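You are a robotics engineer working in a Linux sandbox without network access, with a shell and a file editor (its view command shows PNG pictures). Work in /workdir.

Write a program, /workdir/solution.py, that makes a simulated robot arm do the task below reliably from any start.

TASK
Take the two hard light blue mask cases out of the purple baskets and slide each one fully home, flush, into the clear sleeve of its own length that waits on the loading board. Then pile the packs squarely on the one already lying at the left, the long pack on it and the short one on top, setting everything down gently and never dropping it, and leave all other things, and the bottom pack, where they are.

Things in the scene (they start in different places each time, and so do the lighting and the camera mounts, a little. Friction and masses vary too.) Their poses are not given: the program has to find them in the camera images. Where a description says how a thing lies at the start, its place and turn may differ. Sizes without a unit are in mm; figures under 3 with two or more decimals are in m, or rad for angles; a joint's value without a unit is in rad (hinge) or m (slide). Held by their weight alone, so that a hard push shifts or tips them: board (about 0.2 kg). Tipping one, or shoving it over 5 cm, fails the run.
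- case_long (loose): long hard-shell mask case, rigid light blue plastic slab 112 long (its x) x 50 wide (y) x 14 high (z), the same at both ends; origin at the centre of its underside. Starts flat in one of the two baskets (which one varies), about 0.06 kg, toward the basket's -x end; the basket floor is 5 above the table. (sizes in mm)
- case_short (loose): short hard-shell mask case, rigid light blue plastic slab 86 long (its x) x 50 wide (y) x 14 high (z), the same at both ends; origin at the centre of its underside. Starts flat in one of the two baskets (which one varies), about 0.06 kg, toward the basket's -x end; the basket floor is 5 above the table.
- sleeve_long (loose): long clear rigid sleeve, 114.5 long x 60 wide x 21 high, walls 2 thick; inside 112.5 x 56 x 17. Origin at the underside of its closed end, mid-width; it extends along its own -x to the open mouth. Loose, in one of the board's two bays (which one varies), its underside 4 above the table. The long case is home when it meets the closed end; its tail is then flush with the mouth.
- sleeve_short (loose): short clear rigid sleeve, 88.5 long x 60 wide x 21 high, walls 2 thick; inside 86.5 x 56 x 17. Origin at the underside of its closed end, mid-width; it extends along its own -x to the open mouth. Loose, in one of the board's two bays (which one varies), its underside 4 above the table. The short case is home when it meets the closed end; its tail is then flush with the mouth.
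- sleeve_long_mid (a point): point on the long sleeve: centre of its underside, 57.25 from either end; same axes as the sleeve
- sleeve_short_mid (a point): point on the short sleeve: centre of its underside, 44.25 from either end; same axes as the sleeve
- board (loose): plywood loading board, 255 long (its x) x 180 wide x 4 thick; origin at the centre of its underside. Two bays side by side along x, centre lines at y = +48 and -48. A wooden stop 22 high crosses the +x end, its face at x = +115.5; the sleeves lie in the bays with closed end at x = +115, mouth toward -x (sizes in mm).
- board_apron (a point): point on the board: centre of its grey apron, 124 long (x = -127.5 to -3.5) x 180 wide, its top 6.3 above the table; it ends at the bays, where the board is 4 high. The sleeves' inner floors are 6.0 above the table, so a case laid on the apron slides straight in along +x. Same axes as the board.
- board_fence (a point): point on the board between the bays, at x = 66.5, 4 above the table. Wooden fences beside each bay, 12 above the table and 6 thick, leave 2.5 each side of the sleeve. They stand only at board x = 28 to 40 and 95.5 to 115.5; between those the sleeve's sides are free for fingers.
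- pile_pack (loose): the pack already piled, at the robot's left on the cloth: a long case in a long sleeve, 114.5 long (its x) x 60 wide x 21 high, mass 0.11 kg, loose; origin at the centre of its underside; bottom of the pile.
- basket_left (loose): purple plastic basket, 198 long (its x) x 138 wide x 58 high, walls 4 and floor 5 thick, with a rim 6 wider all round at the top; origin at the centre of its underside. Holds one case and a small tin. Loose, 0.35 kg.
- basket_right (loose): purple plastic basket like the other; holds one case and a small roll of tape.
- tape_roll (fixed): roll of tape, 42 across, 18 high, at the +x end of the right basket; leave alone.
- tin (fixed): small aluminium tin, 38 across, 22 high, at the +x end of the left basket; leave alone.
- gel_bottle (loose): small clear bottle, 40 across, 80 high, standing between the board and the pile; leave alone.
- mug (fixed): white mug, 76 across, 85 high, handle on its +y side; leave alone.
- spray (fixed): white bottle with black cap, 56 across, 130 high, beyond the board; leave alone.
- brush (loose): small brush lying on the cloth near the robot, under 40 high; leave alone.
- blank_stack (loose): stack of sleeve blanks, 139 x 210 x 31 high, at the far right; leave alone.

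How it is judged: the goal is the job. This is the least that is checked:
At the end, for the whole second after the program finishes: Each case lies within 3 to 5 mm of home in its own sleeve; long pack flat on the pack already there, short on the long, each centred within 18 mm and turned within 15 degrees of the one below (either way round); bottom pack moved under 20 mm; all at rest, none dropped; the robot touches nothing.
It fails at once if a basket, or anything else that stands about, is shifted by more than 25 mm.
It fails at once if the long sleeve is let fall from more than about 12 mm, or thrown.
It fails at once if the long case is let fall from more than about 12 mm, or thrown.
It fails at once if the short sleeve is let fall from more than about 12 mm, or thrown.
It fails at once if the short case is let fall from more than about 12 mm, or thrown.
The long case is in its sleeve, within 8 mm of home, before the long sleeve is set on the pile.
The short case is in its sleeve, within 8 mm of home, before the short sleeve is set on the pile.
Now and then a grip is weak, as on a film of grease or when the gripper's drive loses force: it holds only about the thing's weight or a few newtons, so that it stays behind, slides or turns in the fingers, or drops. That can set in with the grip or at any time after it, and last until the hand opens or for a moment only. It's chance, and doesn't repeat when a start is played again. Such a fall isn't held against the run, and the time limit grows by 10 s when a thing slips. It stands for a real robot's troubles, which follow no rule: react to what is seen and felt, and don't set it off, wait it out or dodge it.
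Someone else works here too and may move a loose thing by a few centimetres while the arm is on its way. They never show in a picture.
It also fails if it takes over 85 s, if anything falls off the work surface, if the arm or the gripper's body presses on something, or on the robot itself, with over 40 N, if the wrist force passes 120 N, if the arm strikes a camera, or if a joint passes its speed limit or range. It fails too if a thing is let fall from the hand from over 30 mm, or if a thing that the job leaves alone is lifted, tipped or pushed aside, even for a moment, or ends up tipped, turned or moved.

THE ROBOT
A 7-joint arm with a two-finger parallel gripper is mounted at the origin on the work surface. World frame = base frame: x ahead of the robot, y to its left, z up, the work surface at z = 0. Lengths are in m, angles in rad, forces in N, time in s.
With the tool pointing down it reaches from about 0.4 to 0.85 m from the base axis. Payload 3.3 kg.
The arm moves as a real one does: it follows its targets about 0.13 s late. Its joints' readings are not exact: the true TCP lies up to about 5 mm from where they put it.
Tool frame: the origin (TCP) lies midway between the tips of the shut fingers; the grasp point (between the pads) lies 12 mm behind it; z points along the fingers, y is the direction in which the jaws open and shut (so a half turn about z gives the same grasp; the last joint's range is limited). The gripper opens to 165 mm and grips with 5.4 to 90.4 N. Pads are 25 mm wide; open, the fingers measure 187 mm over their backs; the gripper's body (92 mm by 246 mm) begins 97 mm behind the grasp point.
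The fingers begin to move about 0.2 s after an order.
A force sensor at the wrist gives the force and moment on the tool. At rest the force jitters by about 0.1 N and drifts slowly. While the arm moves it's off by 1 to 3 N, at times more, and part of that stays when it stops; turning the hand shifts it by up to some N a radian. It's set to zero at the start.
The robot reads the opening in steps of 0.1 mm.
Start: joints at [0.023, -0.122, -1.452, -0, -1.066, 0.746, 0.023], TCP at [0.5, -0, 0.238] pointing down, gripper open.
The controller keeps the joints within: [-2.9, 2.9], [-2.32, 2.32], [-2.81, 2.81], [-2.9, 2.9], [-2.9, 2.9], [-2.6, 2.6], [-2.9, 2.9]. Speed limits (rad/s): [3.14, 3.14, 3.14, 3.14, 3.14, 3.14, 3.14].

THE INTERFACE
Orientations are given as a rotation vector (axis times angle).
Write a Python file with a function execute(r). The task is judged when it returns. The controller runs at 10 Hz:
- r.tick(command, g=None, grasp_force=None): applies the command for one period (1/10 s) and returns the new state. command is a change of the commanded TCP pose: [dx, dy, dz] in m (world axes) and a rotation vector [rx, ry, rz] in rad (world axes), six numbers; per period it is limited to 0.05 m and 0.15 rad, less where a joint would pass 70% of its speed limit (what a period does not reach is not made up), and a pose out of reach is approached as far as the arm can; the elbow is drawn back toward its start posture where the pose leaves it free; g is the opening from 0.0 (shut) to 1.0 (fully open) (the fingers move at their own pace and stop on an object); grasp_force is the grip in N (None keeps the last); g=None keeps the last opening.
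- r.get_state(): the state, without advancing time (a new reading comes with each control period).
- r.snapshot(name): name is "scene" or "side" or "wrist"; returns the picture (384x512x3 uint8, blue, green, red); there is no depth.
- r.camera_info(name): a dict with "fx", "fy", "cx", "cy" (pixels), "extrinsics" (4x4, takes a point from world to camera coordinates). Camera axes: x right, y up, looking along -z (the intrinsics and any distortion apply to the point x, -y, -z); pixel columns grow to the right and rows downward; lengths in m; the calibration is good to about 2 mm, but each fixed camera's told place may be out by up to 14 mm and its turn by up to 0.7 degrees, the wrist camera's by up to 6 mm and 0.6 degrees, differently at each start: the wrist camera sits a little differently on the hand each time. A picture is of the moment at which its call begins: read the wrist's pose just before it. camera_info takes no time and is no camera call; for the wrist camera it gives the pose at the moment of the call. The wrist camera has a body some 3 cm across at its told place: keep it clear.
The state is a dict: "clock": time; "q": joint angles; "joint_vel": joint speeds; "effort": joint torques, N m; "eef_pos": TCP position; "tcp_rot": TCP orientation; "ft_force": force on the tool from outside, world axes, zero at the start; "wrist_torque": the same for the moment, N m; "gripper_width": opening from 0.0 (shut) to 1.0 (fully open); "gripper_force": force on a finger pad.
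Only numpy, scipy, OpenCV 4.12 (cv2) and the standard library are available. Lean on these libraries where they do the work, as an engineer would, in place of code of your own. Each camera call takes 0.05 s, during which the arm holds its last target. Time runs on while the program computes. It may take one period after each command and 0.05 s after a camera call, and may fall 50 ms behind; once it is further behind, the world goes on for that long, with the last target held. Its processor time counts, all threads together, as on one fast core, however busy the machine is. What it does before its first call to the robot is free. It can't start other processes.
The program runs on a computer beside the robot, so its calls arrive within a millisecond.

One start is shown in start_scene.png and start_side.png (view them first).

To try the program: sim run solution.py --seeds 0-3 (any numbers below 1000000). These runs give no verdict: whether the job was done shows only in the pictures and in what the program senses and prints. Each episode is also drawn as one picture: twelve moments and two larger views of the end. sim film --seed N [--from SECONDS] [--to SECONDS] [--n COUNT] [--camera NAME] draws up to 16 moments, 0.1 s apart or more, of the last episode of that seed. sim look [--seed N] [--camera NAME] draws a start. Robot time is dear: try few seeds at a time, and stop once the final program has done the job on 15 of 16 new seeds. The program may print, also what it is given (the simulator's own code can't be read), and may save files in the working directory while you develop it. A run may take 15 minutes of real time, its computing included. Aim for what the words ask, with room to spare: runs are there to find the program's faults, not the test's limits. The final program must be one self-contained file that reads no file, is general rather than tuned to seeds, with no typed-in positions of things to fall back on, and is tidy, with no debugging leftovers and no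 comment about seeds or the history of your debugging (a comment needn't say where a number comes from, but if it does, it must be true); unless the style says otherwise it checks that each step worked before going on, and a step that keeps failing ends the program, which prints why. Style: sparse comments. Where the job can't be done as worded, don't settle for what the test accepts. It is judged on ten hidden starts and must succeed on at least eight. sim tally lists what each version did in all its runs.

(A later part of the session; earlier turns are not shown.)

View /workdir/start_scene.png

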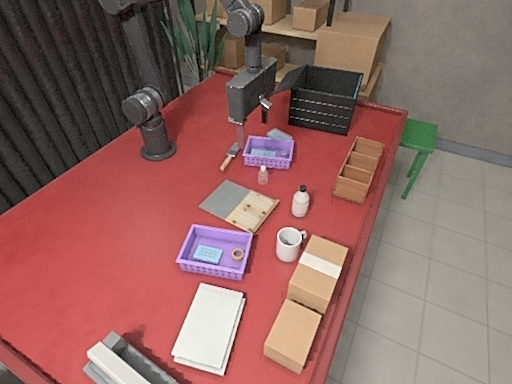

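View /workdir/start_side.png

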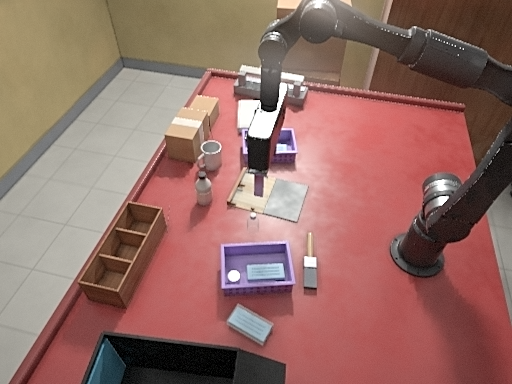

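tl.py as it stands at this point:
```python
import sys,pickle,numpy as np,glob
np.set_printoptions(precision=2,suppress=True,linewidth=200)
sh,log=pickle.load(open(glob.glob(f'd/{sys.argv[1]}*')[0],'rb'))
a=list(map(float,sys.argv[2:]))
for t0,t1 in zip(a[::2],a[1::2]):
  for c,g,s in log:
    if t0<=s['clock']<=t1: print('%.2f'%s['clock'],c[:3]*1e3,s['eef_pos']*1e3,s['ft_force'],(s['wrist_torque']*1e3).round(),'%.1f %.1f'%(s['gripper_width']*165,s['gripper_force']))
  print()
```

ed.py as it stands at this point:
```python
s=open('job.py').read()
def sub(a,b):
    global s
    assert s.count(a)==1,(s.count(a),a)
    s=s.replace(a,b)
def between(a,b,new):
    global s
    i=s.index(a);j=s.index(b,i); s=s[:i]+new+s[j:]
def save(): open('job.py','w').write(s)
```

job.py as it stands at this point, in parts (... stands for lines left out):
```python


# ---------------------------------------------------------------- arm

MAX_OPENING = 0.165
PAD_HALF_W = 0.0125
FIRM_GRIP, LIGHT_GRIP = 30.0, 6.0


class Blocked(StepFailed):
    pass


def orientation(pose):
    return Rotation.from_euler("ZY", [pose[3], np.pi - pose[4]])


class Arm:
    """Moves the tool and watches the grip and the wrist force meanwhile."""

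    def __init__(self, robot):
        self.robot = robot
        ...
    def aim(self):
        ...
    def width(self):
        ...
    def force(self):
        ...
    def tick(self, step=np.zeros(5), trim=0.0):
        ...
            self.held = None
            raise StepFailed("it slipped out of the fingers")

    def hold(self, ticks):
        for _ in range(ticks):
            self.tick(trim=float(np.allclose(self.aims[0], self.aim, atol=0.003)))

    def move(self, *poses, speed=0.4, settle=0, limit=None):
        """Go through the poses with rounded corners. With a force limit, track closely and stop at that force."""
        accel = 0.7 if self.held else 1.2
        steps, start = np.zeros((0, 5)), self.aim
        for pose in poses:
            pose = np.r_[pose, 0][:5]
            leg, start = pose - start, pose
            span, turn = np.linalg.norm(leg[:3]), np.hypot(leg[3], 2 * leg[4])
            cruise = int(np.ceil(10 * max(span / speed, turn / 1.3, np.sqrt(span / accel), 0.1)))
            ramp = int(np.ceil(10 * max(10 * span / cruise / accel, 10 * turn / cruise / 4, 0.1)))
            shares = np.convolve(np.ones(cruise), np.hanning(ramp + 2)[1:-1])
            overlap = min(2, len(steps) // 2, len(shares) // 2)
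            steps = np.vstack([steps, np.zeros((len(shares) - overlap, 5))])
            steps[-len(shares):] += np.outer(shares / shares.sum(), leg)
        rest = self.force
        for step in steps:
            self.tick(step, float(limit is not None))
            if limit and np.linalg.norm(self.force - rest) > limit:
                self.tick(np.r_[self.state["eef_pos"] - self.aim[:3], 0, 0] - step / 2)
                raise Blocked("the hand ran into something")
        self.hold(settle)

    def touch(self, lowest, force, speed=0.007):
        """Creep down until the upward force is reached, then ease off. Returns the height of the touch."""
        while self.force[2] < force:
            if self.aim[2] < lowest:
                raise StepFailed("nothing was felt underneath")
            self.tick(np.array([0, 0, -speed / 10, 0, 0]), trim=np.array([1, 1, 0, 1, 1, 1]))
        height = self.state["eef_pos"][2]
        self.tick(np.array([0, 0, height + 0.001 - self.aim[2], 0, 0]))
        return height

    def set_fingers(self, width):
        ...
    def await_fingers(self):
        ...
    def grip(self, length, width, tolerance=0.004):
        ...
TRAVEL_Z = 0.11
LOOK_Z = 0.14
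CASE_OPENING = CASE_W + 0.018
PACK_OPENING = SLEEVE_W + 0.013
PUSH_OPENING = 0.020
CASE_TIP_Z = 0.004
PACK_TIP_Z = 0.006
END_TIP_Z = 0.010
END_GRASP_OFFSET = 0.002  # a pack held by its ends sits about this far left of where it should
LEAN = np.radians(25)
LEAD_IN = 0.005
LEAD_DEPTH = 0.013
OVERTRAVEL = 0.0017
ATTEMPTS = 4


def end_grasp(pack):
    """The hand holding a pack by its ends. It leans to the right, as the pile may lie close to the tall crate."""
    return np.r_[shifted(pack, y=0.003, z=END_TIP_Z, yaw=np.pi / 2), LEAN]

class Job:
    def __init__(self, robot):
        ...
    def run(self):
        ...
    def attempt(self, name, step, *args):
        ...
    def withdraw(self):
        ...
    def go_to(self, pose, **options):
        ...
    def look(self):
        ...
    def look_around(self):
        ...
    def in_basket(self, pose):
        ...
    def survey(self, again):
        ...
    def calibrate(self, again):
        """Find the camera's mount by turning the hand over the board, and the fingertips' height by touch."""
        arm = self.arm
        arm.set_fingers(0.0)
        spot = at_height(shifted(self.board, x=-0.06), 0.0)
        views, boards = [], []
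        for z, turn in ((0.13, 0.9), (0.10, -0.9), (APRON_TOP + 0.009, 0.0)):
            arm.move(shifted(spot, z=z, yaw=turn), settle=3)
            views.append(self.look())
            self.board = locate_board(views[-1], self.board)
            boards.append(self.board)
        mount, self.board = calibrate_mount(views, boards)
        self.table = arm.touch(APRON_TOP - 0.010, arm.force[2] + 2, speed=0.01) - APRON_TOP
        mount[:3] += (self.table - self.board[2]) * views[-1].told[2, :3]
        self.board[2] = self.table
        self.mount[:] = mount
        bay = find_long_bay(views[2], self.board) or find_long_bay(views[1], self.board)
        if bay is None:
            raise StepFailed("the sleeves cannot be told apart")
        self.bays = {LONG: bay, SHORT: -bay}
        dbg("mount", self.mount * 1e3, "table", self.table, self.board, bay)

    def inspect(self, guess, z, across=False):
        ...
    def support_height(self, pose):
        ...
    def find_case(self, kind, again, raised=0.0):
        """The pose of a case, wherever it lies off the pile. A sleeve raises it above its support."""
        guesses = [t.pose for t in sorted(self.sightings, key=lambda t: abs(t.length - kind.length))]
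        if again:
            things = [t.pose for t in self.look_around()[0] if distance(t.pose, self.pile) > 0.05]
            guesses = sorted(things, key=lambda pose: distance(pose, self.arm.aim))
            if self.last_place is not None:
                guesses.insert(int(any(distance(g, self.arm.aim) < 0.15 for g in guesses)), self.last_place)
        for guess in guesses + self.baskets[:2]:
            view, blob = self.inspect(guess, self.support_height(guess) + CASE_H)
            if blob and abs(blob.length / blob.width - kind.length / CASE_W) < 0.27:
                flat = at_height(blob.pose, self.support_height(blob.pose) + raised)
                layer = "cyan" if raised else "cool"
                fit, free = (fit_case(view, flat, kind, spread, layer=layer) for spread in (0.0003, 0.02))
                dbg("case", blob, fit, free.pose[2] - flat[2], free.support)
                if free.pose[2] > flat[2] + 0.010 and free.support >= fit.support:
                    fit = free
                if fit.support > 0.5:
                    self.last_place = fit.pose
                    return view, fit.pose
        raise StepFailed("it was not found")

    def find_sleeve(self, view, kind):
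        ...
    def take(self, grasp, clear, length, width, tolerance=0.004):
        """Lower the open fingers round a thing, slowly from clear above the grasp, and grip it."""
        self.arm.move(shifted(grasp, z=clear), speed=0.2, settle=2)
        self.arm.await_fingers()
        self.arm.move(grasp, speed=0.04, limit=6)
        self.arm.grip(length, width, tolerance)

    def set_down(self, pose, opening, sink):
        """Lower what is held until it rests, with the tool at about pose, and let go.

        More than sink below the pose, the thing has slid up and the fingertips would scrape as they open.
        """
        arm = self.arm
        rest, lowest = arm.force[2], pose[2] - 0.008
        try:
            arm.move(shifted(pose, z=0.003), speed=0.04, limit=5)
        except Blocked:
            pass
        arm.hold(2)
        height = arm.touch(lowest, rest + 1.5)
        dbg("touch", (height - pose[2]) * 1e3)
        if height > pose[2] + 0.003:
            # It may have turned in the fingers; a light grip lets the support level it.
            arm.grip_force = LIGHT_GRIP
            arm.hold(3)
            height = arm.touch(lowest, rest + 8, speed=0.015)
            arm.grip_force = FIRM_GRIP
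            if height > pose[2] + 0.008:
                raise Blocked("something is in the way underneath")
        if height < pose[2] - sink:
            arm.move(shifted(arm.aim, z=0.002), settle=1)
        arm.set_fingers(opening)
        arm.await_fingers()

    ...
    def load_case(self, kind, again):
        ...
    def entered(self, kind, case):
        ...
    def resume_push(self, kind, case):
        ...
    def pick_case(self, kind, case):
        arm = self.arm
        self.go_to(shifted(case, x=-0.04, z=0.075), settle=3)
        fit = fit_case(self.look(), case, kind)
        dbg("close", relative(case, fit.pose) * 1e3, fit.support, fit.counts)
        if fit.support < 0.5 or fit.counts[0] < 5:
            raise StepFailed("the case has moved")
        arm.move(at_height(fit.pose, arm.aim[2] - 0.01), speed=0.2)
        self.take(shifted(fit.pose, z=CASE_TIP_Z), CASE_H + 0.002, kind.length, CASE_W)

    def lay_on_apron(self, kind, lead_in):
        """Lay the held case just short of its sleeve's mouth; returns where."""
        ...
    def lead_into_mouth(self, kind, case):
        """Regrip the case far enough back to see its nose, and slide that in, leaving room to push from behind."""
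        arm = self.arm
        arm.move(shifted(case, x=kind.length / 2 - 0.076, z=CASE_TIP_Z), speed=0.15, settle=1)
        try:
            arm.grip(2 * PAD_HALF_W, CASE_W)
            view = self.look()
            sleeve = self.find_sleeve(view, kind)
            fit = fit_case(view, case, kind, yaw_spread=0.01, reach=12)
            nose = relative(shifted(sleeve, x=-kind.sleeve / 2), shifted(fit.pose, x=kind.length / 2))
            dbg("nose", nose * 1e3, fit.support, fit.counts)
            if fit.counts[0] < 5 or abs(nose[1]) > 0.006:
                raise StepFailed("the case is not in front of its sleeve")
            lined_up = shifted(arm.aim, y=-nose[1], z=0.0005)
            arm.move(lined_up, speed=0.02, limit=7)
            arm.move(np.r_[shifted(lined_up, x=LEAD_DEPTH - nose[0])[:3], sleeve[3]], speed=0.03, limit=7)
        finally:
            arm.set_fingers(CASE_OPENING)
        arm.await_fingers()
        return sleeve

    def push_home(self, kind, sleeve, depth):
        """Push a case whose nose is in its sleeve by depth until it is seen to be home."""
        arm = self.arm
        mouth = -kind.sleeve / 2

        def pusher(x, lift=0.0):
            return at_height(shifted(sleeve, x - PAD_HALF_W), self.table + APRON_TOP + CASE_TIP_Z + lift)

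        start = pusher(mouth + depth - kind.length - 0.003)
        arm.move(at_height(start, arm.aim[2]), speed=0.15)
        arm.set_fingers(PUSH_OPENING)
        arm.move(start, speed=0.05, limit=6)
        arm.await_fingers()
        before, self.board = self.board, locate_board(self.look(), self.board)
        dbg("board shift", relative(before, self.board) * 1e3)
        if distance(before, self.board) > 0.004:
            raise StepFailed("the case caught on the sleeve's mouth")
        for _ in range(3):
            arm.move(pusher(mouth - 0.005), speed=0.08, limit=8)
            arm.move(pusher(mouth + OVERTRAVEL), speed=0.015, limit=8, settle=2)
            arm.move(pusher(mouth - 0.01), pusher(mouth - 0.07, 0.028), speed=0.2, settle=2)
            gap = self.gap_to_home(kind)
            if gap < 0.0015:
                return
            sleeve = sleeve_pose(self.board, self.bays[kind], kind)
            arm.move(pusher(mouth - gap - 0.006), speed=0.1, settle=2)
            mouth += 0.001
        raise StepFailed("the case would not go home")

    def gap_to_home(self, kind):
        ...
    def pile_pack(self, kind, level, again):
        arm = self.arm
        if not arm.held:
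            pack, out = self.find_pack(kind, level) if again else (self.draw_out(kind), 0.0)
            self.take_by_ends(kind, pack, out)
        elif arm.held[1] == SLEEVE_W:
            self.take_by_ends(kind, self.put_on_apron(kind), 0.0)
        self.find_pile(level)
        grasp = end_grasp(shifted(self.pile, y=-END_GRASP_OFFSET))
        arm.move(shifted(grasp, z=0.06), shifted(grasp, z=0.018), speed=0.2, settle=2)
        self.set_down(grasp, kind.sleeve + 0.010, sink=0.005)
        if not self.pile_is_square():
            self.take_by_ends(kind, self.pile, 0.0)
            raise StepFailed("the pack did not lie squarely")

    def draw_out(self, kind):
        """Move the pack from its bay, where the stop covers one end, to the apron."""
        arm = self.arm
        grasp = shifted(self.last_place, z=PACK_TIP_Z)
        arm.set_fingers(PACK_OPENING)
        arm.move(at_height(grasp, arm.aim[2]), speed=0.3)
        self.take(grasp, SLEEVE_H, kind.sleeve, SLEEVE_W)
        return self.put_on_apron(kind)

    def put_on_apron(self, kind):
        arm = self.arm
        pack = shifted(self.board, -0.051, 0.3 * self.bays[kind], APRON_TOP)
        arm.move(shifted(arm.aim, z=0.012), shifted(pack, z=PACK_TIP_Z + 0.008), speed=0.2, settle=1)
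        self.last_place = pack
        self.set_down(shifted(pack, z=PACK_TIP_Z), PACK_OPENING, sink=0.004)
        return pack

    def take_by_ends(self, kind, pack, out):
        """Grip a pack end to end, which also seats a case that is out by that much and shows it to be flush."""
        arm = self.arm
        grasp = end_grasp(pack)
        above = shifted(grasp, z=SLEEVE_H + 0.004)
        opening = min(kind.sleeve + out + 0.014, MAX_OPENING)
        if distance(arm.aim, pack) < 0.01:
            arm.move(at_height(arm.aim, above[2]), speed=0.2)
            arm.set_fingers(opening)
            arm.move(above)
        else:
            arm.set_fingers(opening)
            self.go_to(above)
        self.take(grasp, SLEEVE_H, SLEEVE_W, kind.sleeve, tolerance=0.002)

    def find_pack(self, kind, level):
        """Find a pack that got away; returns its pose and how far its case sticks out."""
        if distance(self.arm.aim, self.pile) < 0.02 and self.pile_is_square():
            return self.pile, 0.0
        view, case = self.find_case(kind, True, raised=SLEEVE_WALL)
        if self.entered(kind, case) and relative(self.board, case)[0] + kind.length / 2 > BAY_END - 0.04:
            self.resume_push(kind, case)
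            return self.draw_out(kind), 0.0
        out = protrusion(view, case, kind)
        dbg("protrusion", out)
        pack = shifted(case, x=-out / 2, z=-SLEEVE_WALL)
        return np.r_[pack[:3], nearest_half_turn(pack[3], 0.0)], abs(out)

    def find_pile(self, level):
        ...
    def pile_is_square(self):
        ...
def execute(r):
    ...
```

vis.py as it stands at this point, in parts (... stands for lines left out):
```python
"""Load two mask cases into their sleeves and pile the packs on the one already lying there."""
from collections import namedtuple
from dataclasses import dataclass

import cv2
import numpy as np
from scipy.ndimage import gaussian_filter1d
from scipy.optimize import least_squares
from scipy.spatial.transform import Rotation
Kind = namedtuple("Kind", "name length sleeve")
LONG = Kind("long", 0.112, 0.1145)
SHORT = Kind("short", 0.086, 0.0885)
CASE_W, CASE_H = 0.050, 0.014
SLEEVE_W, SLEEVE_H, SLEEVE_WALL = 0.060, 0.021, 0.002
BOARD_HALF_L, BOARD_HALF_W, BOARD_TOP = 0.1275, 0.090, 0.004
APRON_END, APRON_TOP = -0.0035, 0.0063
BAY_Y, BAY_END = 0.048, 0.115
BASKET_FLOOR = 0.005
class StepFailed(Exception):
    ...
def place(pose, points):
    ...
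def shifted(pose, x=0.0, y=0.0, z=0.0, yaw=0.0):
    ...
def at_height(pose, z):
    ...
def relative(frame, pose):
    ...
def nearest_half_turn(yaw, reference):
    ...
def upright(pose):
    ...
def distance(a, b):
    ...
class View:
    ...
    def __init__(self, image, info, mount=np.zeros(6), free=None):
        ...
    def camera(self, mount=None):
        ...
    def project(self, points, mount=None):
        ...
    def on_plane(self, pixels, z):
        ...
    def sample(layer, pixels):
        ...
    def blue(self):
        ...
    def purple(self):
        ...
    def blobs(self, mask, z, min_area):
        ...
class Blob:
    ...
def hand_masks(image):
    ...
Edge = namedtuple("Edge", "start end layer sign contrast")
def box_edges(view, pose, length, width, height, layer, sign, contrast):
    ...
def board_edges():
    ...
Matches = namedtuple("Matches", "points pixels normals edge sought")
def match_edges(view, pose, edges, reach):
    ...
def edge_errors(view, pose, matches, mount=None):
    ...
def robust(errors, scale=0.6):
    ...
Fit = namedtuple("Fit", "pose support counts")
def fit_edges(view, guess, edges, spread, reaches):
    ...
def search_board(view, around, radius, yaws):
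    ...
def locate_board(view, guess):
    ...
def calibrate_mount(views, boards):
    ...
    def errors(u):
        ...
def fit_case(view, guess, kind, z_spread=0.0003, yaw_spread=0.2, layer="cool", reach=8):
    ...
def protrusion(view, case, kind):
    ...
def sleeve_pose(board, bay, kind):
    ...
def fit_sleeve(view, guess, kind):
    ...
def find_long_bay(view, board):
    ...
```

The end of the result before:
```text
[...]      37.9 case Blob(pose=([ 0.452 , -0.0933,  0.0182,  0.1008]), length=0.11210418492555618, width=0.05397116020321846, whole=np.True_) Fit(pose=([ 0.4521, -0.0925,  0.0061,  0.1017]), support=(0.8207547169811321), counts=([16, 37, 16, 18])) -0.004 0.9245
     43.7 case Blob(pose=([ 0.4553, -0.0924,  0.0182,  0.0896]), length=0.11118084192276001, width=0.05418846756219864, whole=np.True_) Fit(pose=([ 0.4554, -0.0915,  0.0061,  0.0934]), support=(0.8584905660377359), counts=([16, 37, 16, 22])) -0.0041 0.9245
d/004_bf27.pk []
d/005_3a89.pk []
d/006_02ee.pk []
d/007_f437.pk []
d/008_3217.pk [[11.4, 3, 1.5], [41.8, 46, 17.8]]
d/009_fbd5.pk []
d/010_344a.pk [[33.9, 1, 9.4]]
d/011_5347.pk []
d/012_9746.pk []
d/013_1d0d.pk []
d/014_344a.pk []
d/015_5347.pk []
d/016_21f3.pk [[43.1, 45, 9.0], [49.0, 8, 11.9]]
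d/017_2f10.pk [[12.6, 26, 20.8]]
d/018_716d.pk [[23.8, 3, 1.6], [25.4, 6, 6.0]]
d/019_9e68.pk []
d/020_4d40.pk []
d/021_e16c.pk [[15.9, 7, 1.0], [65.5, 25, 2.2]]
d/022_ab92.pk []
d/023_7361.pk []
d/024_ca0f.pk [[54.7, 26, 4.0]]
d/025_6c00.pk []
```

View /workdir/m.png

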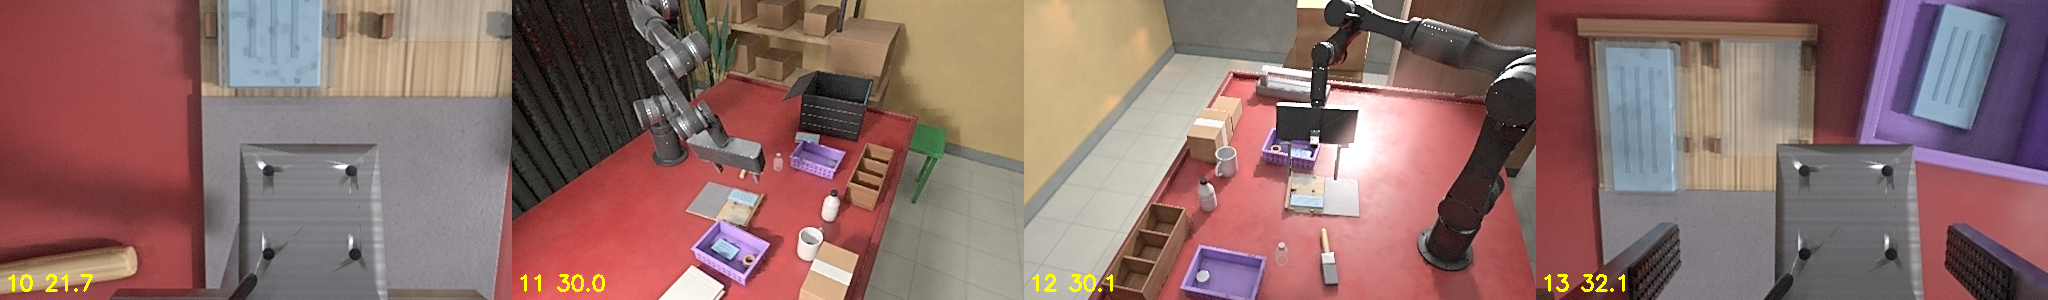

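```bash
cd /workdir; python3 tl.py 018 21.7 23.0 | cut -c1-70; python3 - <<'E'
from ed import *
sub('''class Blocked(StepFailed):
    pass
''','''class Blocked(StepFailed):
    pass


class WeakGrip(StepFailed):
    pass
''')
sub("FIRM_GRIP, LIGHT_GRIP = 30.0, 6.0","FIRM_GRIP, WEAK_GRIP, LIGHT_GRIP = 30.0, 12.0, 6.0")
sub("settle=0, limit=None):","settle=0, limit=None, firm=False):")
sub('''"""Go through the poses with rounded corners. With a force limit, track closely and stop at that force."""''',
'''"""Go through the poses with rounded corners.

        With a force limit, track closely and stop at that force. If firm, stop when the grip feels weak.
        """''')
sub('''            self.tick(step, float(limit is not None))
''','''            if firm and self.state["gripper_force"] < WEAK_GRIP:
                raise WeakGrip("the grip is weak")
            self.tick(step, float(limit is not None))
''')
sub('''    def set_down(self''','''    def lift(self, height):
        """Lift straight up what has just been gripped; if the grip feels weak, put it back and grip anew."""
        arm = self.arm
        grasp, (length, width) = arm.aim, arm.held
        for _ in range(3):
            try:
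                return arm.move(shifted(grasp, z=height), firm=True)
            except WeakGrip:
                print(f"{arm.state['clock']:.1f} s: the grip is weak, gripping again")
            if arm.aim[2] > grasp[2] + 0.002:
                arm.move(at_height(grasp, min(arm.aim[2], grasp[2] + 0.018)), speed=0.2, settle=2)
                self.set_down(grasp, width + 0.010, sink=0.003)
            arm.set_fingers(width + 0.010)
            arm.await_fingers()
            arm.move(grasp, speed=0.04, limit=6)
            arm.grip(length, width)
        raise WeakGrip("the grip stays weak")

    def set_down(self''')
sub('''            arm.grip_force = FIRM_GRIP
            if height > pose[2] + 0.008:
''','''            if height > pose[2] + 0.013:
                arm.grip_force = FIRM_GRIP
''')
sub("shifted(arm.aim, z=0.002), settle=1","shifted(arm.aim, z=0.003), settle=1")
sub('''kind.length, CASE_W)

    def lay_on''','''kind.length, CASE_W)
        self.lift(TRAVEL_Z - arm.aim[2])

    def lay_on''')
between("        arm.move(shifted(case, x=kind.length / 2 - 0.076","    def push_home",'''        arm.move(shifted(case, x=kind.length / 2 - NOSE_IN_VIEW, z=CASE_TIP_Z), speed=0.15, settle=1)
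        for _ in range(3):
            try:
                arm.grip(2 * PAD_HALF_W, CASE_W)
                view = self.look()
                sleeve = self.find_sleeve(view, kind)
                guess = at_height(shifted(upright(arm.aim), x=NOSE_IN_VIEW - kind.length / 2), case[2])
                fit = fit_case(view, guess, kind, yaw_spread=0.01, reach=12)
                nose = relative(shifted(sleeve, x=-kind.sleeve / 2), shifted(fit.pose, x=kind.length / 2))
                dbg("nose", nose * 1e3, fit.support, fit.counts)
                if fit.counts[0] < 5 or abs(nose[1]) > 0.006:
                    raise StepFailed("the case is not in front of its sleeve")
                lined_up = shifted(guess, NOSE_IN_VIEW * -1 + kind.length / 2, -nose[1], CASE_TIP_Z + 0.0005)
                arm.move(lined_up, speed=0.02, limit=7, firm=True)
                inside = np.r_[shifted(lined_up, x=LEAD_DEPTH - nose[0])[:3], sleeve[3]]
                arm.move(inside, speed=0.03, limit=7, firm=True)
                return sleeve
            except WeakGrip:
                print(f"{arm.state['clock']:.1f} s: the grip is weak, gripping again")
            finally:
                arm.set_fingers(CASE_OPENING)
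                arm.await_fingers()
        raise WeakGrip("the grip stays weak")

''')
sub("shifted(guess, NOSE_IN_VIEW * -1 + kind.length / 2, -nose[1], CASE_TIP_Z + 0.0005)","at_height(shifted(arm.aim, y=-nose[1]), case[2] + CASE_TIP_Z + 0.0005)")
sub("LEAD_DEPTH = 0.013\n","LEAD_DEPTH = 0.013\nNOSE_IN_VIEW = 0.076\n")
sub('''kind.sleeve, SLEEVE_W)
        return self.put_on''','''kind.sleeve, SLEEVE_W)
        self.lift(SLEEVE_H + 0.005)
        return self.put_on''')
sub("arm.move(shifted(arm.aim, z=0.012), shifted(pack, z=PACK_TIP_Z + 0.008), speed=0.2, settle=1)","arm.move(at_height(pack, arm.aim[2]), shifted(pack, z=PACK_TIP_Z + 0.016), speed=0.25, settle=1)")
sub('''tolerance=0.002)
''','''tolerance=0.002)
        self.lift(TRAVEL_Z - arm.aim[2])
''')
between("        if self.entered(kind, case) and relative","        out = protrusion",'''        if self.entered(kind, case) and relative(self.board, case)[0] + kind.length / 2 > BAY_END - 0.04:
            self.last_place = sleeve_pose(self.board, self.bays[kind], kind)
            if relative(self.last_place, case)[0] < -0.003:
                self.resume_push(kind, case)
            return self.draw_out(kind), 0.0
''')
sub('''                flat = at_height(blob''','''                if distance(blob.pose, self.board) < 0.17:
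                    with suppress(StepFailed):
                        self.board = locate_board(view, self.board)
                flat = at_height(blob''')
save()
s=open('vis.py').read().replace("from dataclasses","from contextlib import suppress\nfrom dataclasses");open('vis.py','w').write(s)
E
```

```text
21.81 [6.95 0.83 0.  ] [404.14 -66.56  36.15] [-0.05 -0.35  0.43] [-34
21.91 [20.84  2.49  0.  ] [407.98 -65.76  35.03] [-2.51  0.09 -1.28] [
22.01 [27.78  3.32  0.  ] [425.66 -64.03  35.44] [-0.81  0.5  -0.55] [
22.11 [27.78  3.32  0.  ] [450.78 -61.36  35.8 ] [-0.75 -0.   -0.11] [
22.21 [27.78  3.32  0.  ] [478.04 -58.26  35.89] [-1.18 -0.03  0.39] [
22.31 [20.84  2.49  0.  ] [505.95 -55.19  35.77] [-0.95  0.56  0.38] [
22.41 [6.95 0.83 0.  ] [528.61 -52.2   35.59] [ 1.84 -0.21 -0.05] [  -
22.51 [-0.    0.   -7.52] [539.35 -49.25  34.44] [2.51 2.77 1.54] [ 24
22.61 [0. 0. 0.] [541.06 -49.05  30.21] [ 0.3   0.23 -0.58] [14.  3.  
22.71 [0. 0. 0.] [539.98 -49.03  28.44] [-0.06  0.19 -0.73] [ 4. -1. -
22.81 [ 0.7  -0.28 -3.41] [540.47 -49.03  28.07] [-0.1   0.42 -0.1 ] [
22.91 [ 0.53 -0.28 -3.28] [542.96 -49.28  26.82] [-0.27  0.15  0.08] [
```

```bash
cd /workdir; python3 - <<'E'
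from ed import *
sub("kind.sleeve + out + 0.014","kind.sleeve + out + 0.017")
sub("kind.sleeve + 0.010, sink","kind.sleeve + 0.014, sink")
save()
E
cat > show.sh <<'E'
cut -c1-170 o.txt | grep -v -e ' board \[' -e ' case Blob' -e close -e ' pile B' -e mount -e drawn -e pile2 -e printed | sed 's/Blob.*whole=np.True_)//; s/(forces.*limit)//'
E
cat vis.py job.py tail.py > dev.py; sim run dev.py --seeds 108-115 > o.txt; sh show.sh | grep -v -e nose -e 'board shift' -e home
```

```text
seed 108: ran (76.67 s, 0.12 s of it while the program computed)
  peaks : {'wrist_N': 10.77, 'joint_speed': 0.55}
     16.1 touch 0.6289
     27.0 touch -1.4275
    30.9 s: the grip is weak, gripping again
     32.4 touch 0.9667
    33.3 s: the grip is weak, gripping again
     34.3 touch 3.6306
     41.6 touch 1.2895
     43.7 piled  [-0.8829 -1.9906  8.      1.926 ]
     52.9 touch 0.6717
     63.6 touch -1.4903
     73.4 touch -1.4793
     75.3 piled  [-0.1353  0.759   8.      1.3682]
    Both packs are piled.
    log 028_0528
seed 109: ran (78.73 s, 0.12 s of it while the program computed)
  peaks : {'wrist_N': 9.4, 'joint_speed': 0.53}
     16.3 touch 0.889
    24.7 s: the grip is weak, gripping again
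    24.9 s, piling the long pack: it slipped out of the fingers
     31.9 touch -0.3674
    35.7 s: the grip is weak, gripping again
     42.5 touch -0.2001
     44.5 piled  [-0.5807  2.3813  8.      0.3573]
    49.7 s: the grip is weak, gripping again
     54.9 touch 0.5906
     65.4 touch -1.464
     75.4 touch -1.2553
     77.4 piled  [-0.4855 -0.0805  8.     -0.3459]
    Both packs are piled.
    log 029_1ac8
seed 110: ran (70.93 s, 0.07 s of it while the program computed)
  peaks : {'wrist_N': 10.51, 'joint_speed': 0.55}
     14.5 touch 4.4049
     26.1 touch -1.4823
     35.8 touch -1.1343
     37.9 piled  [-1.3098  1.6221  8.      0.9428]
     47.3 touch 0.8994
     57.9 touch -1.4728
     67.7 touch -1.6881
     69.6 piled  [-0.5148  1.3801  8.      3.0638]
    Both packs are piled.
    log 027_9b06
seed 111: ran (71.23 s, 0.07 s of it while the program computed)
  peaks : {'wrist_N': 10.54, 'joint_speed': 0.55}
     15.3 touch 0.6986
     26.2 touch -1.3981
     36.0 touch -1.6626
     38.1 piled  [-2.1845  0.1247  8.     10.334 ]
     47.6 touch 0.4649
     58.2 touch -1.4914
     68.0 touch -1.1561
     69.9 piled  [-0.6616  1.4192  8.      0.696 ]
    Both packs are piled.
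    log 026_b248
seed 112: ran (75.18 s, 0.13 s of it while the program computed)
  peaks : {'wrist_N': 10.04, 'joint_speed': 0.54}
     15.9 touch 0.6602
     26.9 touch -1.4482
     36.7 touch -1.6917
     38.7 piled  [-1.0914 -1.7843  8.      0.143 ]
    43.9 s: the grip is weak, gripping again
     46.2 touch -4.6133
     51.0 touch 2.721
    52.4 s: the grip is weak, gripping again
     61.9 touch 2.2286
     71.9 touch -2.2896
     73.8 piled  [-0.5754 -3.1276  8.      0.3729]
    Both packs are piled.
    log 031_e473
seed 113: ran (74.92 s, 0.12 s of it while the program computed)
  peaks : {'wrist_N': 10.4, 'joint_speed': 0.63}
     15.8 touch 0.687
     26.8 touch -1.4138
     37.6 touch -2.6925
     39.7 piled  [-0.7269  1.3354  8.     -2.4351
     49.7 touch 1.0009
    51.0 s: the grip is weak, gripping again
     61.2 touch -1.4317
     71.6 touch -2.6645
     73.6 piled  [-0.3898 -0.8193  8.     -0.5485
    Both packs are piled.
    log 030_7fef
seed 114: ran (74.61 s, 0.06 s of it while the program computed)
  peaks : {'wrist_N': 10.4, 'joint_speed': 0.57}
     15.5 touch 0.6746
     25.9 touch 1.8973
    29.8 s: the grip is weak, gripping again
     31.9 touch -4.0388
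     39.2 touch -0.4128
     41.3 piled  [-0.9176  2.4179  8.      1.92  ]
     50.5 touch 0.7529
     61.1 touch -1.4751
     71.4 touch -2.3447
     73.3 piled  [-0.4329 -0.0783  8.      0.7251]
    Both packs are piled.
    log 032_3899
seed 115: ran (73.97 s, 0.07 s of it while the program computed)
  peaks : {'wrist_N': 11.51, 'joint_speed': 0.66}
     15.6 touch 0.7283
    17.2 s: the grip is weak, gripping again
     27.6 touch -1.5414
     37.9 touch -2.9185
     39.9 piled  [-0.5595  1.2143  8.      2.4506
     49.0 touch 5.5771
     60.5 touch -1.4809
     70.7 touch -3.1435
     72.7 piled  [-0.4244 -0.1915  8.      3.0717
    Both packs are piled.
    log 033_dc7c
8 run
```

```bash
cd /workdir; python3 - <<'E'
import pickle,glob,numpy as np
exec(open('vis.py').read()+open('job.py').read())
np.set_printoptions(precision=0,suppress=True,linewidth=200)
sh,log=pickle.load(open(glob.glob('d/026*')[0],'rb'))
for c,g,s in log[:385:3]: print('%.1f'%s['clock'],s['eef_pos']*1e3,'%.0f'%(s['gripper_width']*165),end=' | ')
print()
for f in sorted(glob.glob('d/0*')):
  sh,log=pickle.load(open(f,'rb'))
  st=[b for s in sh[:2] for v in [View(s['im'],s['ci'])] for b in v.blobs(v.blue(),.018,7e-4)]
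  G=[s['eef_pos'] for i,(c,g,s) in enumerate(log[1:]) if (g==0)!=(log[i][1]==0) and abs(s['eef_pos'][1])>.15]
  print(f,[round(1e3*min(distance(p,b.pose) for b in st)) for p in G])
E
```

```text
0.3 [499.   1. 237.] 165 | 0.6 [493.  -4. 216.] 123 | 0.9 [473. -20. 164.] 44 | 1.2 [462. -31. 133.] 0 | 1.5 [462. -32. 131.] 0 | 1.8 [462. -32. 128.] 0 | 2.1 [462. -32. 123.] 0 | 2.4 [462. -32. 117.] 0 | 2.7 [462. -32. 110.] 0 | 3.0 [462. -32. 104.] 0 | 3.3 [462. -32. 102.] 0 | 3.7 [461. -32.  98.] 0 | 4.0 [461. -32.  73.] 0 | 4.3 [461. -33.  37.] 0 | 4.6 [461. -33.  16.] 0 | 4.9 [461. -32.  15.] 0 | 5.2 [461. -32.  13.] 0 | 5.5 [461. -31.  10.] 0 | 5.8 [461. -31.   6.] 0 | 6.1 [461. -32.   4.] 0 | 6.4 [459. -32.  11.] 0 | 6.7 [462. -37.  91.] 64 | 7.0 [ 451. -116.  117.] 68 | 7.3 [ 436. -228.  126.] 68 | 7.6 [ 422. -341.  135.] 68 | 7.9 [ 413. -408.  140.] 68 | 8.3 [ 413. -409.  140.] 68 | 8.6 [ 431. -364.  127.] 68 | 8.9 [ 449. -304.  104.] 68 | 9.2 [ 449. -302.   79.] 68 | 9.5 [ 453. -305.   74.] 68 | 9.8 [ 487. -312.   66.] 68 | 10.1 [ 491. -311.   35.] 68 | 10.4 [ 489. -311.   23.] 68 | 10.7 [ 489. -311.   14.] 68 | 11.0 [ 488. -311.    7.] 68 | 11.3 [ 489. -311.    7.] 50 | 11.6 [ 486. -309.   18.] 50 | 11.9 [ 490. -312.   87.] 50 | 12.2 [ 488. -310.  110.] 50 | 12.5 [ 483. -257.  111.] 50 | 12.8 [ 469. -146.  111.] 50 | 13.1 [461. -81. 106.] 50 | 13.4 [460. -77.  59.] 50 | 13.7 [460. -77.  35.] 50 | 14.1 [461. -77.  32.] 50 | 14.4 [460. -77.  20.] 50 | 14.7 [460. -76.  12.] 50 | 15.0 [460. -76.  10.] 50 | 15.3 [460. -76.   9.] 50 | 15.6 [460. -76.   9.] 63 | 15.9 [454. -75.  10.] 68 | 16.2 [440. -74.   9.] 68 | 16.5 [440. -73.   8.] 50 | 16.8 [441. -73.   8.] 50 | 17.1 [452. -76.   9.] 50 | 17.4 [459. -77.   9.] 50 | 17.7 [459. -77.   9.] 68 | 18.0 [430. -74.  10.] 68 | 18.3 [409. -70.   9.] 68 | 18.6 [408. -70.   8.] 21 | 19.0 [419. -71.   8.] 20 | 19.3 [443. -74.   9.] 20 | 19.6 [465. -78.   8.] 20 | 19.9 [486. -81.   8.] 20 | 20.2 [505. -83.   8.] 20 | 20.5 [507.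 -83.   8.] 20 | 20.8 [510. -83.   8.] 20 | 21.1 [481. -80.  18.] 20 | 21.4 [443. -74.  36.] 20 | 21.7 [444. -74.  35.] 20 | 22.0 [514. -84.  36.] 72 | 22.3 [575. -93.  35.] 73 | 22.6 [576. -93.  28.] 73 | 22.9 [581. -92.  21.] 73 | 23.2 [576. -91.   8.] 73 | 23.5 [576. -93.   7.] 60 | 23.8 [573. -93.  19.] 60 | 24.1 [566. -91.  34.] 60 | 24.4 [509. -64.  34.] 60 | 24.7 [475. -46.  31.] 60 | 25.0 [474. -45.  23.] 60 | 25.3 [474. -44.  14.] 60 | 25.6 [474. -44.  12.] 60 | 25.9 [474. -44.  10.] 60 | 26.2 [474. -44.   9.] 60 | 26.5 [474. -45.   9.] 70 | 26.8 [472. -45.  13.] 73 | 27.1 [475. -46.  38.] 73 | 27.4 [474. -45.  40.] 129 | 27.7 [474. -44.  40.] 131 | 28.0 [473. -46.  40.] 131 | 28.3 [473. -46.  38.] 131 | 28.6 [475. -47.  38.] 131 | 28.9 [474. -44.  35.] 131 | 29.2 [476. -42.  30.] 131 | 29.5 [474. -40.  18.] 131 | 29.8 [474. -40.  13.] 115 | 30.1 [474. -40.  13.] 114 | 30.4 [473. -40.  43.] 114 | 30.7 [475. -41. 102.] 114 | 31.0 [472. -33. 112.] 114 | 31.3 [451.  36. 127.] 114 | 31.6 [417. 136. 147.] 114 | 31.9 [392. 216. 166.] 114 | 32.2 [388. 229. 169.] 114 | 32.6 [393. 228. 166.] 114 | 32.9 [373. 238. 128.] 114 | 33.2 [371. 242. 120.] 114 | 33.5 [366. 258. 113.] 114 | 33.8 [358. 291. 100.] 114 | 34.1 [352. 320.  84.] 114 | 34.4 [349. 326.  50.] 114 | 34.7 [350. 327.  44.] 114 | 35.0 [347. 327.  33.] 114 | 35.3 [347. 328.  31.] 114 | 35.6 [347. 327.  29.] 114 | 35.9 [348. 327.  27.] 114 | 36.2 [348. 327.  27.] 114 | 36.5 [348. 327.  28.] 128 | 36.8 [348. 326.  76.] 128 | 37.1 [353. 307. 121.] 128 | 37.4 [363. 267. 147.] 128 | 37.7 [370. 236. 169.] 128 | 38.0 [372. 229. 170.] 128 | 38.4 [380. 227. 168.] 112 | 38.7 [418. 220. 163.] 68 | 39.0 [461. 212. 157.] 68 | 39.3 [504. 205. 151.] 68 | 
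d/004_bf27.pk [8, 15, 15, 18]
d/005_3a89.pk [9]
d/006_02ee.pk [11, 10, 16, 9]
d/007_f437.pk [3, 16, 29, 16]
d/008_3217.pk [8, 8, 8, 8, 9, 8]
d/009_fbd5.pk [12, 2, 10, 6]
d/010_344a.pk [5]
d/011_5347.pk [12, 197, 201, 197, 209, 8]
d/012_9746.pk [13, 7, 5]
d/013_1d0d.pk [5, 6, 4, 5]
d/014_344a.pk [5, 2, 2]
d/015_5347.pk [12, 196, 201, 197, 209, 9, 9, 13]
d/016_21f3.pk [9, 23, 14, 22]
d/017_2f10.pk [20, 23, 23, 23]
d/018_716d.pk [16]
d/019_9e68.pk [5, 14, 16, 13]
d/020_4d40.pk [10, 8, 13, 9]
d/021_e16c.pk [8, 7, 8, 8]
d/022_ab92.pk [16, 12, 11, 12]
d/023_7361.pk [8, 8, 8, 7]
d/024_ca0f.pk [7, 12, 11, 9]
d/025_6c00.pk [13, 13, 12, 15]
d/026_b248.pk [5, 10, 11, 9]
d/027_9b06.pk [25, 19, 27, 20]
d/028_0528.pk [8, 6, 6, 3]
d/029_1ac8.pk [12, 8, 17, 17, 17, 10]
d/030_7fef.pk [14, 12, 7, 11]
d/031_e473.pk [26, 11, 18, 18, 18, 9]
d/032_3899.pk [14, 4, 4, 226, 212, 218, 278, 246, 251, 2]
d/033_dc7c.pk [18, 250, 235, 242, 245, 244, 344, 14, 22, 14]
```

```bash
cd /workdir; python3 - <<'E'
from ed import *
sub("accel = 0.7 if self.held else 1.2","accel = 1.0 if self.held else 1.6")
sub("speed=0.4, settle=0","speed=0.45, settle=0")
sub("turn / 1.3","turn / 1.4")
sub("speed=0.007)","speed=0.008)")
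sub("shifted(pose, z=0.003), speed=0.04","shifted(pose, z=0.002), speed=0.04")
sub("(0.13, 0.9), (0.10, -0.9)","(0.13, 0.8), (0.10, -0.8)")
sub("pusher(mouth - 0.005), speed=0.08","pusher(mouth - 0.004), speed=0.1")
sub("OVERTRAVEL), speed=0.015","OVERTRAVEL), speed=0.02")
sub("pusher(mouth - 0.07, 0.028), speed=0.2","pusher(mouth - 0.07, 0.028), speed=0.3")
sub("arm.move(at_height(grasp, arm.aim[2]), speed=0.3)","arm.move(at_height(grasp, arm.aim[2]))")
sub("shifted(grasp, z=0.018), speed=0.2, settle=2","shifted(grasp, z=0.016), speed=0.3, settle=2")
sub('''        arm.move(at_height(fit.pose, arm.aim[2] - 0.01), speed=0.2)
''','''        arm.move(at_height(fit.pose, arm.aim[2] - 0.01))
''')
sub('''        self.hold(settle)
''','''        self.hold(settle)
        for _ in range(10 * (settle >= 2)):
            if np.linalg.norm(self.state["eef_pos"] - self.aim[:3]) > 0.005:
                self.hold(1)
''')
save()
E
cat > inj.py <<'E'

_n=len(os.listdir('d'))
def _install(mode,rec):
    done=set()
    def once(k):
        if k in done: return False
        done.add(k); return True
    if 'move' in mode:
        pc,la,fp,ins=Job.pick_case,Job.lay_on_apron,Job.find_pile,Job.inspect
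        def pick(s,kind,case): return pc(s,kind,shifted(case,.025,-.02,0,.1) if once('c') else case)
        def lay(s,kind,l):
            if once('b'): s.board=shifted(s.board,-.025,-.025*np.sign(s.bays[kind]),0,.08)
            return la(s,kind,l)
        def insp(s,g,z,across=False):
            v,b=ins(s,shifted(g,.02,-.03) if across and once('p0') else g,z,across)
            if across and b and once('p'): b.pose=shifted(b.pose,.025,-.015)
            return v,b
        Job.pick_case,Job.lay_on_apron,Job.inspect=pick,lay,insp
    t0=Arm.tick
    def tick(s,step=np.zeros(5),trim=0.0):
        p=s.state['eef_pos']; v=np.hypot(*step[:2])
        hit=s.held and (('case' in mode and s.held[1]==CASE_W and v>.02 and abs(p[1])<.16 and once('dc')) or
             ('pack' in mode and s.held[1]>.08 and v>.02 and p[1]>.1 and once('dp')) or
             ('draw' in mode and s.held[1]==SLEEVE_W and v>.012 and once('dd')))
        if hit: print('INJECT drop',s.state['clock'],p); s._open=4; s._w=s.width+.008
        if getattr(s,'_open',0)>0:
            s._open-=1; o=s.opening; s.opening=s._w
            try: return t0(s,step,trim)
            finally: s.opening=o
        return t0(s,step,trim)
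    Arm.tick=tick
_ex2=execute
def execute(r):
    _install(MODE,r); _ex2(r)
E
for m in move:120 case:121 pack:122 draw:123; do (cat vis.py job.py tail.py inj.py; echo "MODE='${m%:*}'") > inj_${m%:*}.py; sim run inj_${m%:*}.py --seeds ${m#*:}-${m#*:}; done > o.txt; sh show.sh | grep -v -e 'board shift'; grep drawn o.txt
```

```text
seed 120: ran (73.52 s, 0.07 s of it while the program computed)
  peaks : {'wrist_N': 6.34, 'joint_speed': 0.71}
    8.5 s, loading the long case: the case has moved
     17.0 touch 0.9109
     18.3 nose [-5.1209 -0.4488  2.5981 -1.2175] 1.0 [16  5  0  5]
     22.7 home [ 0.0536  1.5647 -0.0354  1.4365] 1.0 [ 0 12 16 12] [ 0.5833 -0.0757 -0.002   0.0493]
    24.8 s: the grip is weak, gripping again
    25.0 s, piling the long pack: it slipped out of the fingers
     31.3 touch -0.3511
    37.9 s, piling the long pack: the pile has moved
     41.8 touch 1.2666
     43.8 piled  [-1.4266  1.0329  8.      2.2769]
     51.6 touch 0.6132
     53.0 nose [-4.7114 -0.1786  2.0106 -3.4656] 1.0 [16  6  0  6]
     56.9 home [ 0.7949  1.2701 -0.0408  3.2993] 1.0 [ 0 12 16 12] [ 0.5835 -0.0753 -0.0018  0.0506]
     60.8 touch 0.8613
     70.3 touch -3.0053
     72.2 piled  [-0.0985  0.4536  8.      0.5966]
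    Both packs are piled.
    log 034_3489
1 run
seed 121: ran (81.68 s, 0.07 s of it while the program computed)
  peaks : {'wrist_N': 10.53, 'joint_speed': 0.6}
    INJECT drop 11.925 [ 0.4426 -0.1299  0.1113]
    12.6 s, loading the long case: it slipped out of the fingers
     19.6 touch 3.0339
     22.1 nose [-5.0071  1.6982  2.5526  3.225 ] 0.8947 [16 18  0  0]
    22.9 s, loading the long case: the hand ran into something
     30.4 touch -0.1119
     31.6 nose [-4.8109  2.3205  2.3622 -4.8824] 0.9211 [16 18  0  1]
     36.0 home [ 0.3916 -1.7386 -0.0239  1.4763] 1.0 [ 0 12 16 12] [ 0.5042  0.0651 -0.0022  0.0354]
     40.3 touch -1.4433
     50.0 touch -1.6027
     51.9 piled  [-1.9345  2.1902  8.      0.1498]
     60.4 touch 0.438
     61.7 nose [-4.7517  0.2984  2.4247  0.2872] 1.0 [16 18  0  4]
     65.6 home [ 0.4146 -0.4238 -0.037  -4.5978] 1.0 [ 0 11 16 11] [ 0.5049  0.0644 -0.0022  0.0347]
     69.5 touch 1.056
     78.4 touch -1.6304
     80.4 piled  [-0.7436  0.1368  8.     -8.6518]
    Both packs are piled.
    log 035_5890
1 run
seed 122: ran (46.31 s, 0.06 s of it while the program computed)
  peaks : {'wrist_N': 10.01, 'joint_speed': 0.58}
     13.5 touch 0.569
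     14.7 nose [-4.4816  0.519   2.3858 -2.1309] 1.0 [16  7  0  7]
     19.0 home [ 0.625  -0.9775 -0.0335 -2.528 ] 1.0 [ 0 13 16 14] [ 0.5873  0.0066 -0.0017 -0.0955]
     23.3 touch -1.5446
    INJECT drop 28.0083 [0.5078 0.1076 0.1272]
    28.7 s, piling the long pack: it slipped out of the fingers
     32.0 protrusion 0.0
    34.5 s, piling the long pack: the hand ran into something
     37.3 protrusion 0.0
    39.8 s, piling the long pack: the hand ran into something
     42.5 protrusion 0.0
    45.0 s, piling the long pack: the hand ran into something
    Stopped: piling the long pack failed 4 times
    log 036_7243
1 run
seed 123: ran (55.57 s, 0.12 s of it while the program computed)
  peaks : {'wrist_N': 15.83, 'joint_speed': 0.43}
    10.5 s: the grip is weak, gripping again
     11.3 touch 6.0426
     16.5 touch 3.7152
     19.1 nose [-4.8604 -0.949   2.3074 -0.1911] 0.9286 [16  5  0  5]
    21.9 s, loading the long case: the fingers are blocked
     29.3 touch -0.257
     30.5 nose [-4.8016  0.4243  2.2931  2.1415] 1.0 [16  7  0  7]
     34.8 home [-0.1522 -3.1106 -0.0366  1.4829] 1.0 [ 0 13 16 13] [ 0.5787 -0.0099 -0.0019 -0.0885]
    INJECT drop 37.1083 [ 0.6308 -0.0639  0.028 ]
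    37.8 s, piling the long pack: it slipped out of the fingers
     43.3 home [-0.0028  2.1333 -0.0043  1.386 ] 0.4483 [0 7 0 6] [ 0.5974 -0.0099 -0.0021 -0.0377]
    43.3 s, piling the long pack: the case's tail is not at the sleeve's mouth
     48.7 home [-0.0014  0.7746 -0.0118  1.6435] 0.4483 [0 7 0 6] [ 0.616  -0.0096 -0.002   0.0174]
    48.7 s, piling the long pack: the case's tail is not at the sleeve's mouth
     54.2 home [ 0.0002  0.4965 -0.0124  2.1507] 0.4483 [0 7 0 6] [ 0.635  -0.0085 -0.0021  0.0673]
    54.2 s, piling the long pack: the case's tail is not at the sleeve's mouth
    Stopped: piling the long pack failed 4 times
    log 037_4431
1 run
seed 120 drawn, picture: /workdir/pics/film_76_120.png
seed 121 drawn, picture: /workdir/pics/film_77_121.png
seed 122 drawn, picture: /workdir/pics/film_78_122.png
seed 123 drawn, picture: /workdir/pics/film_79_123.png
```

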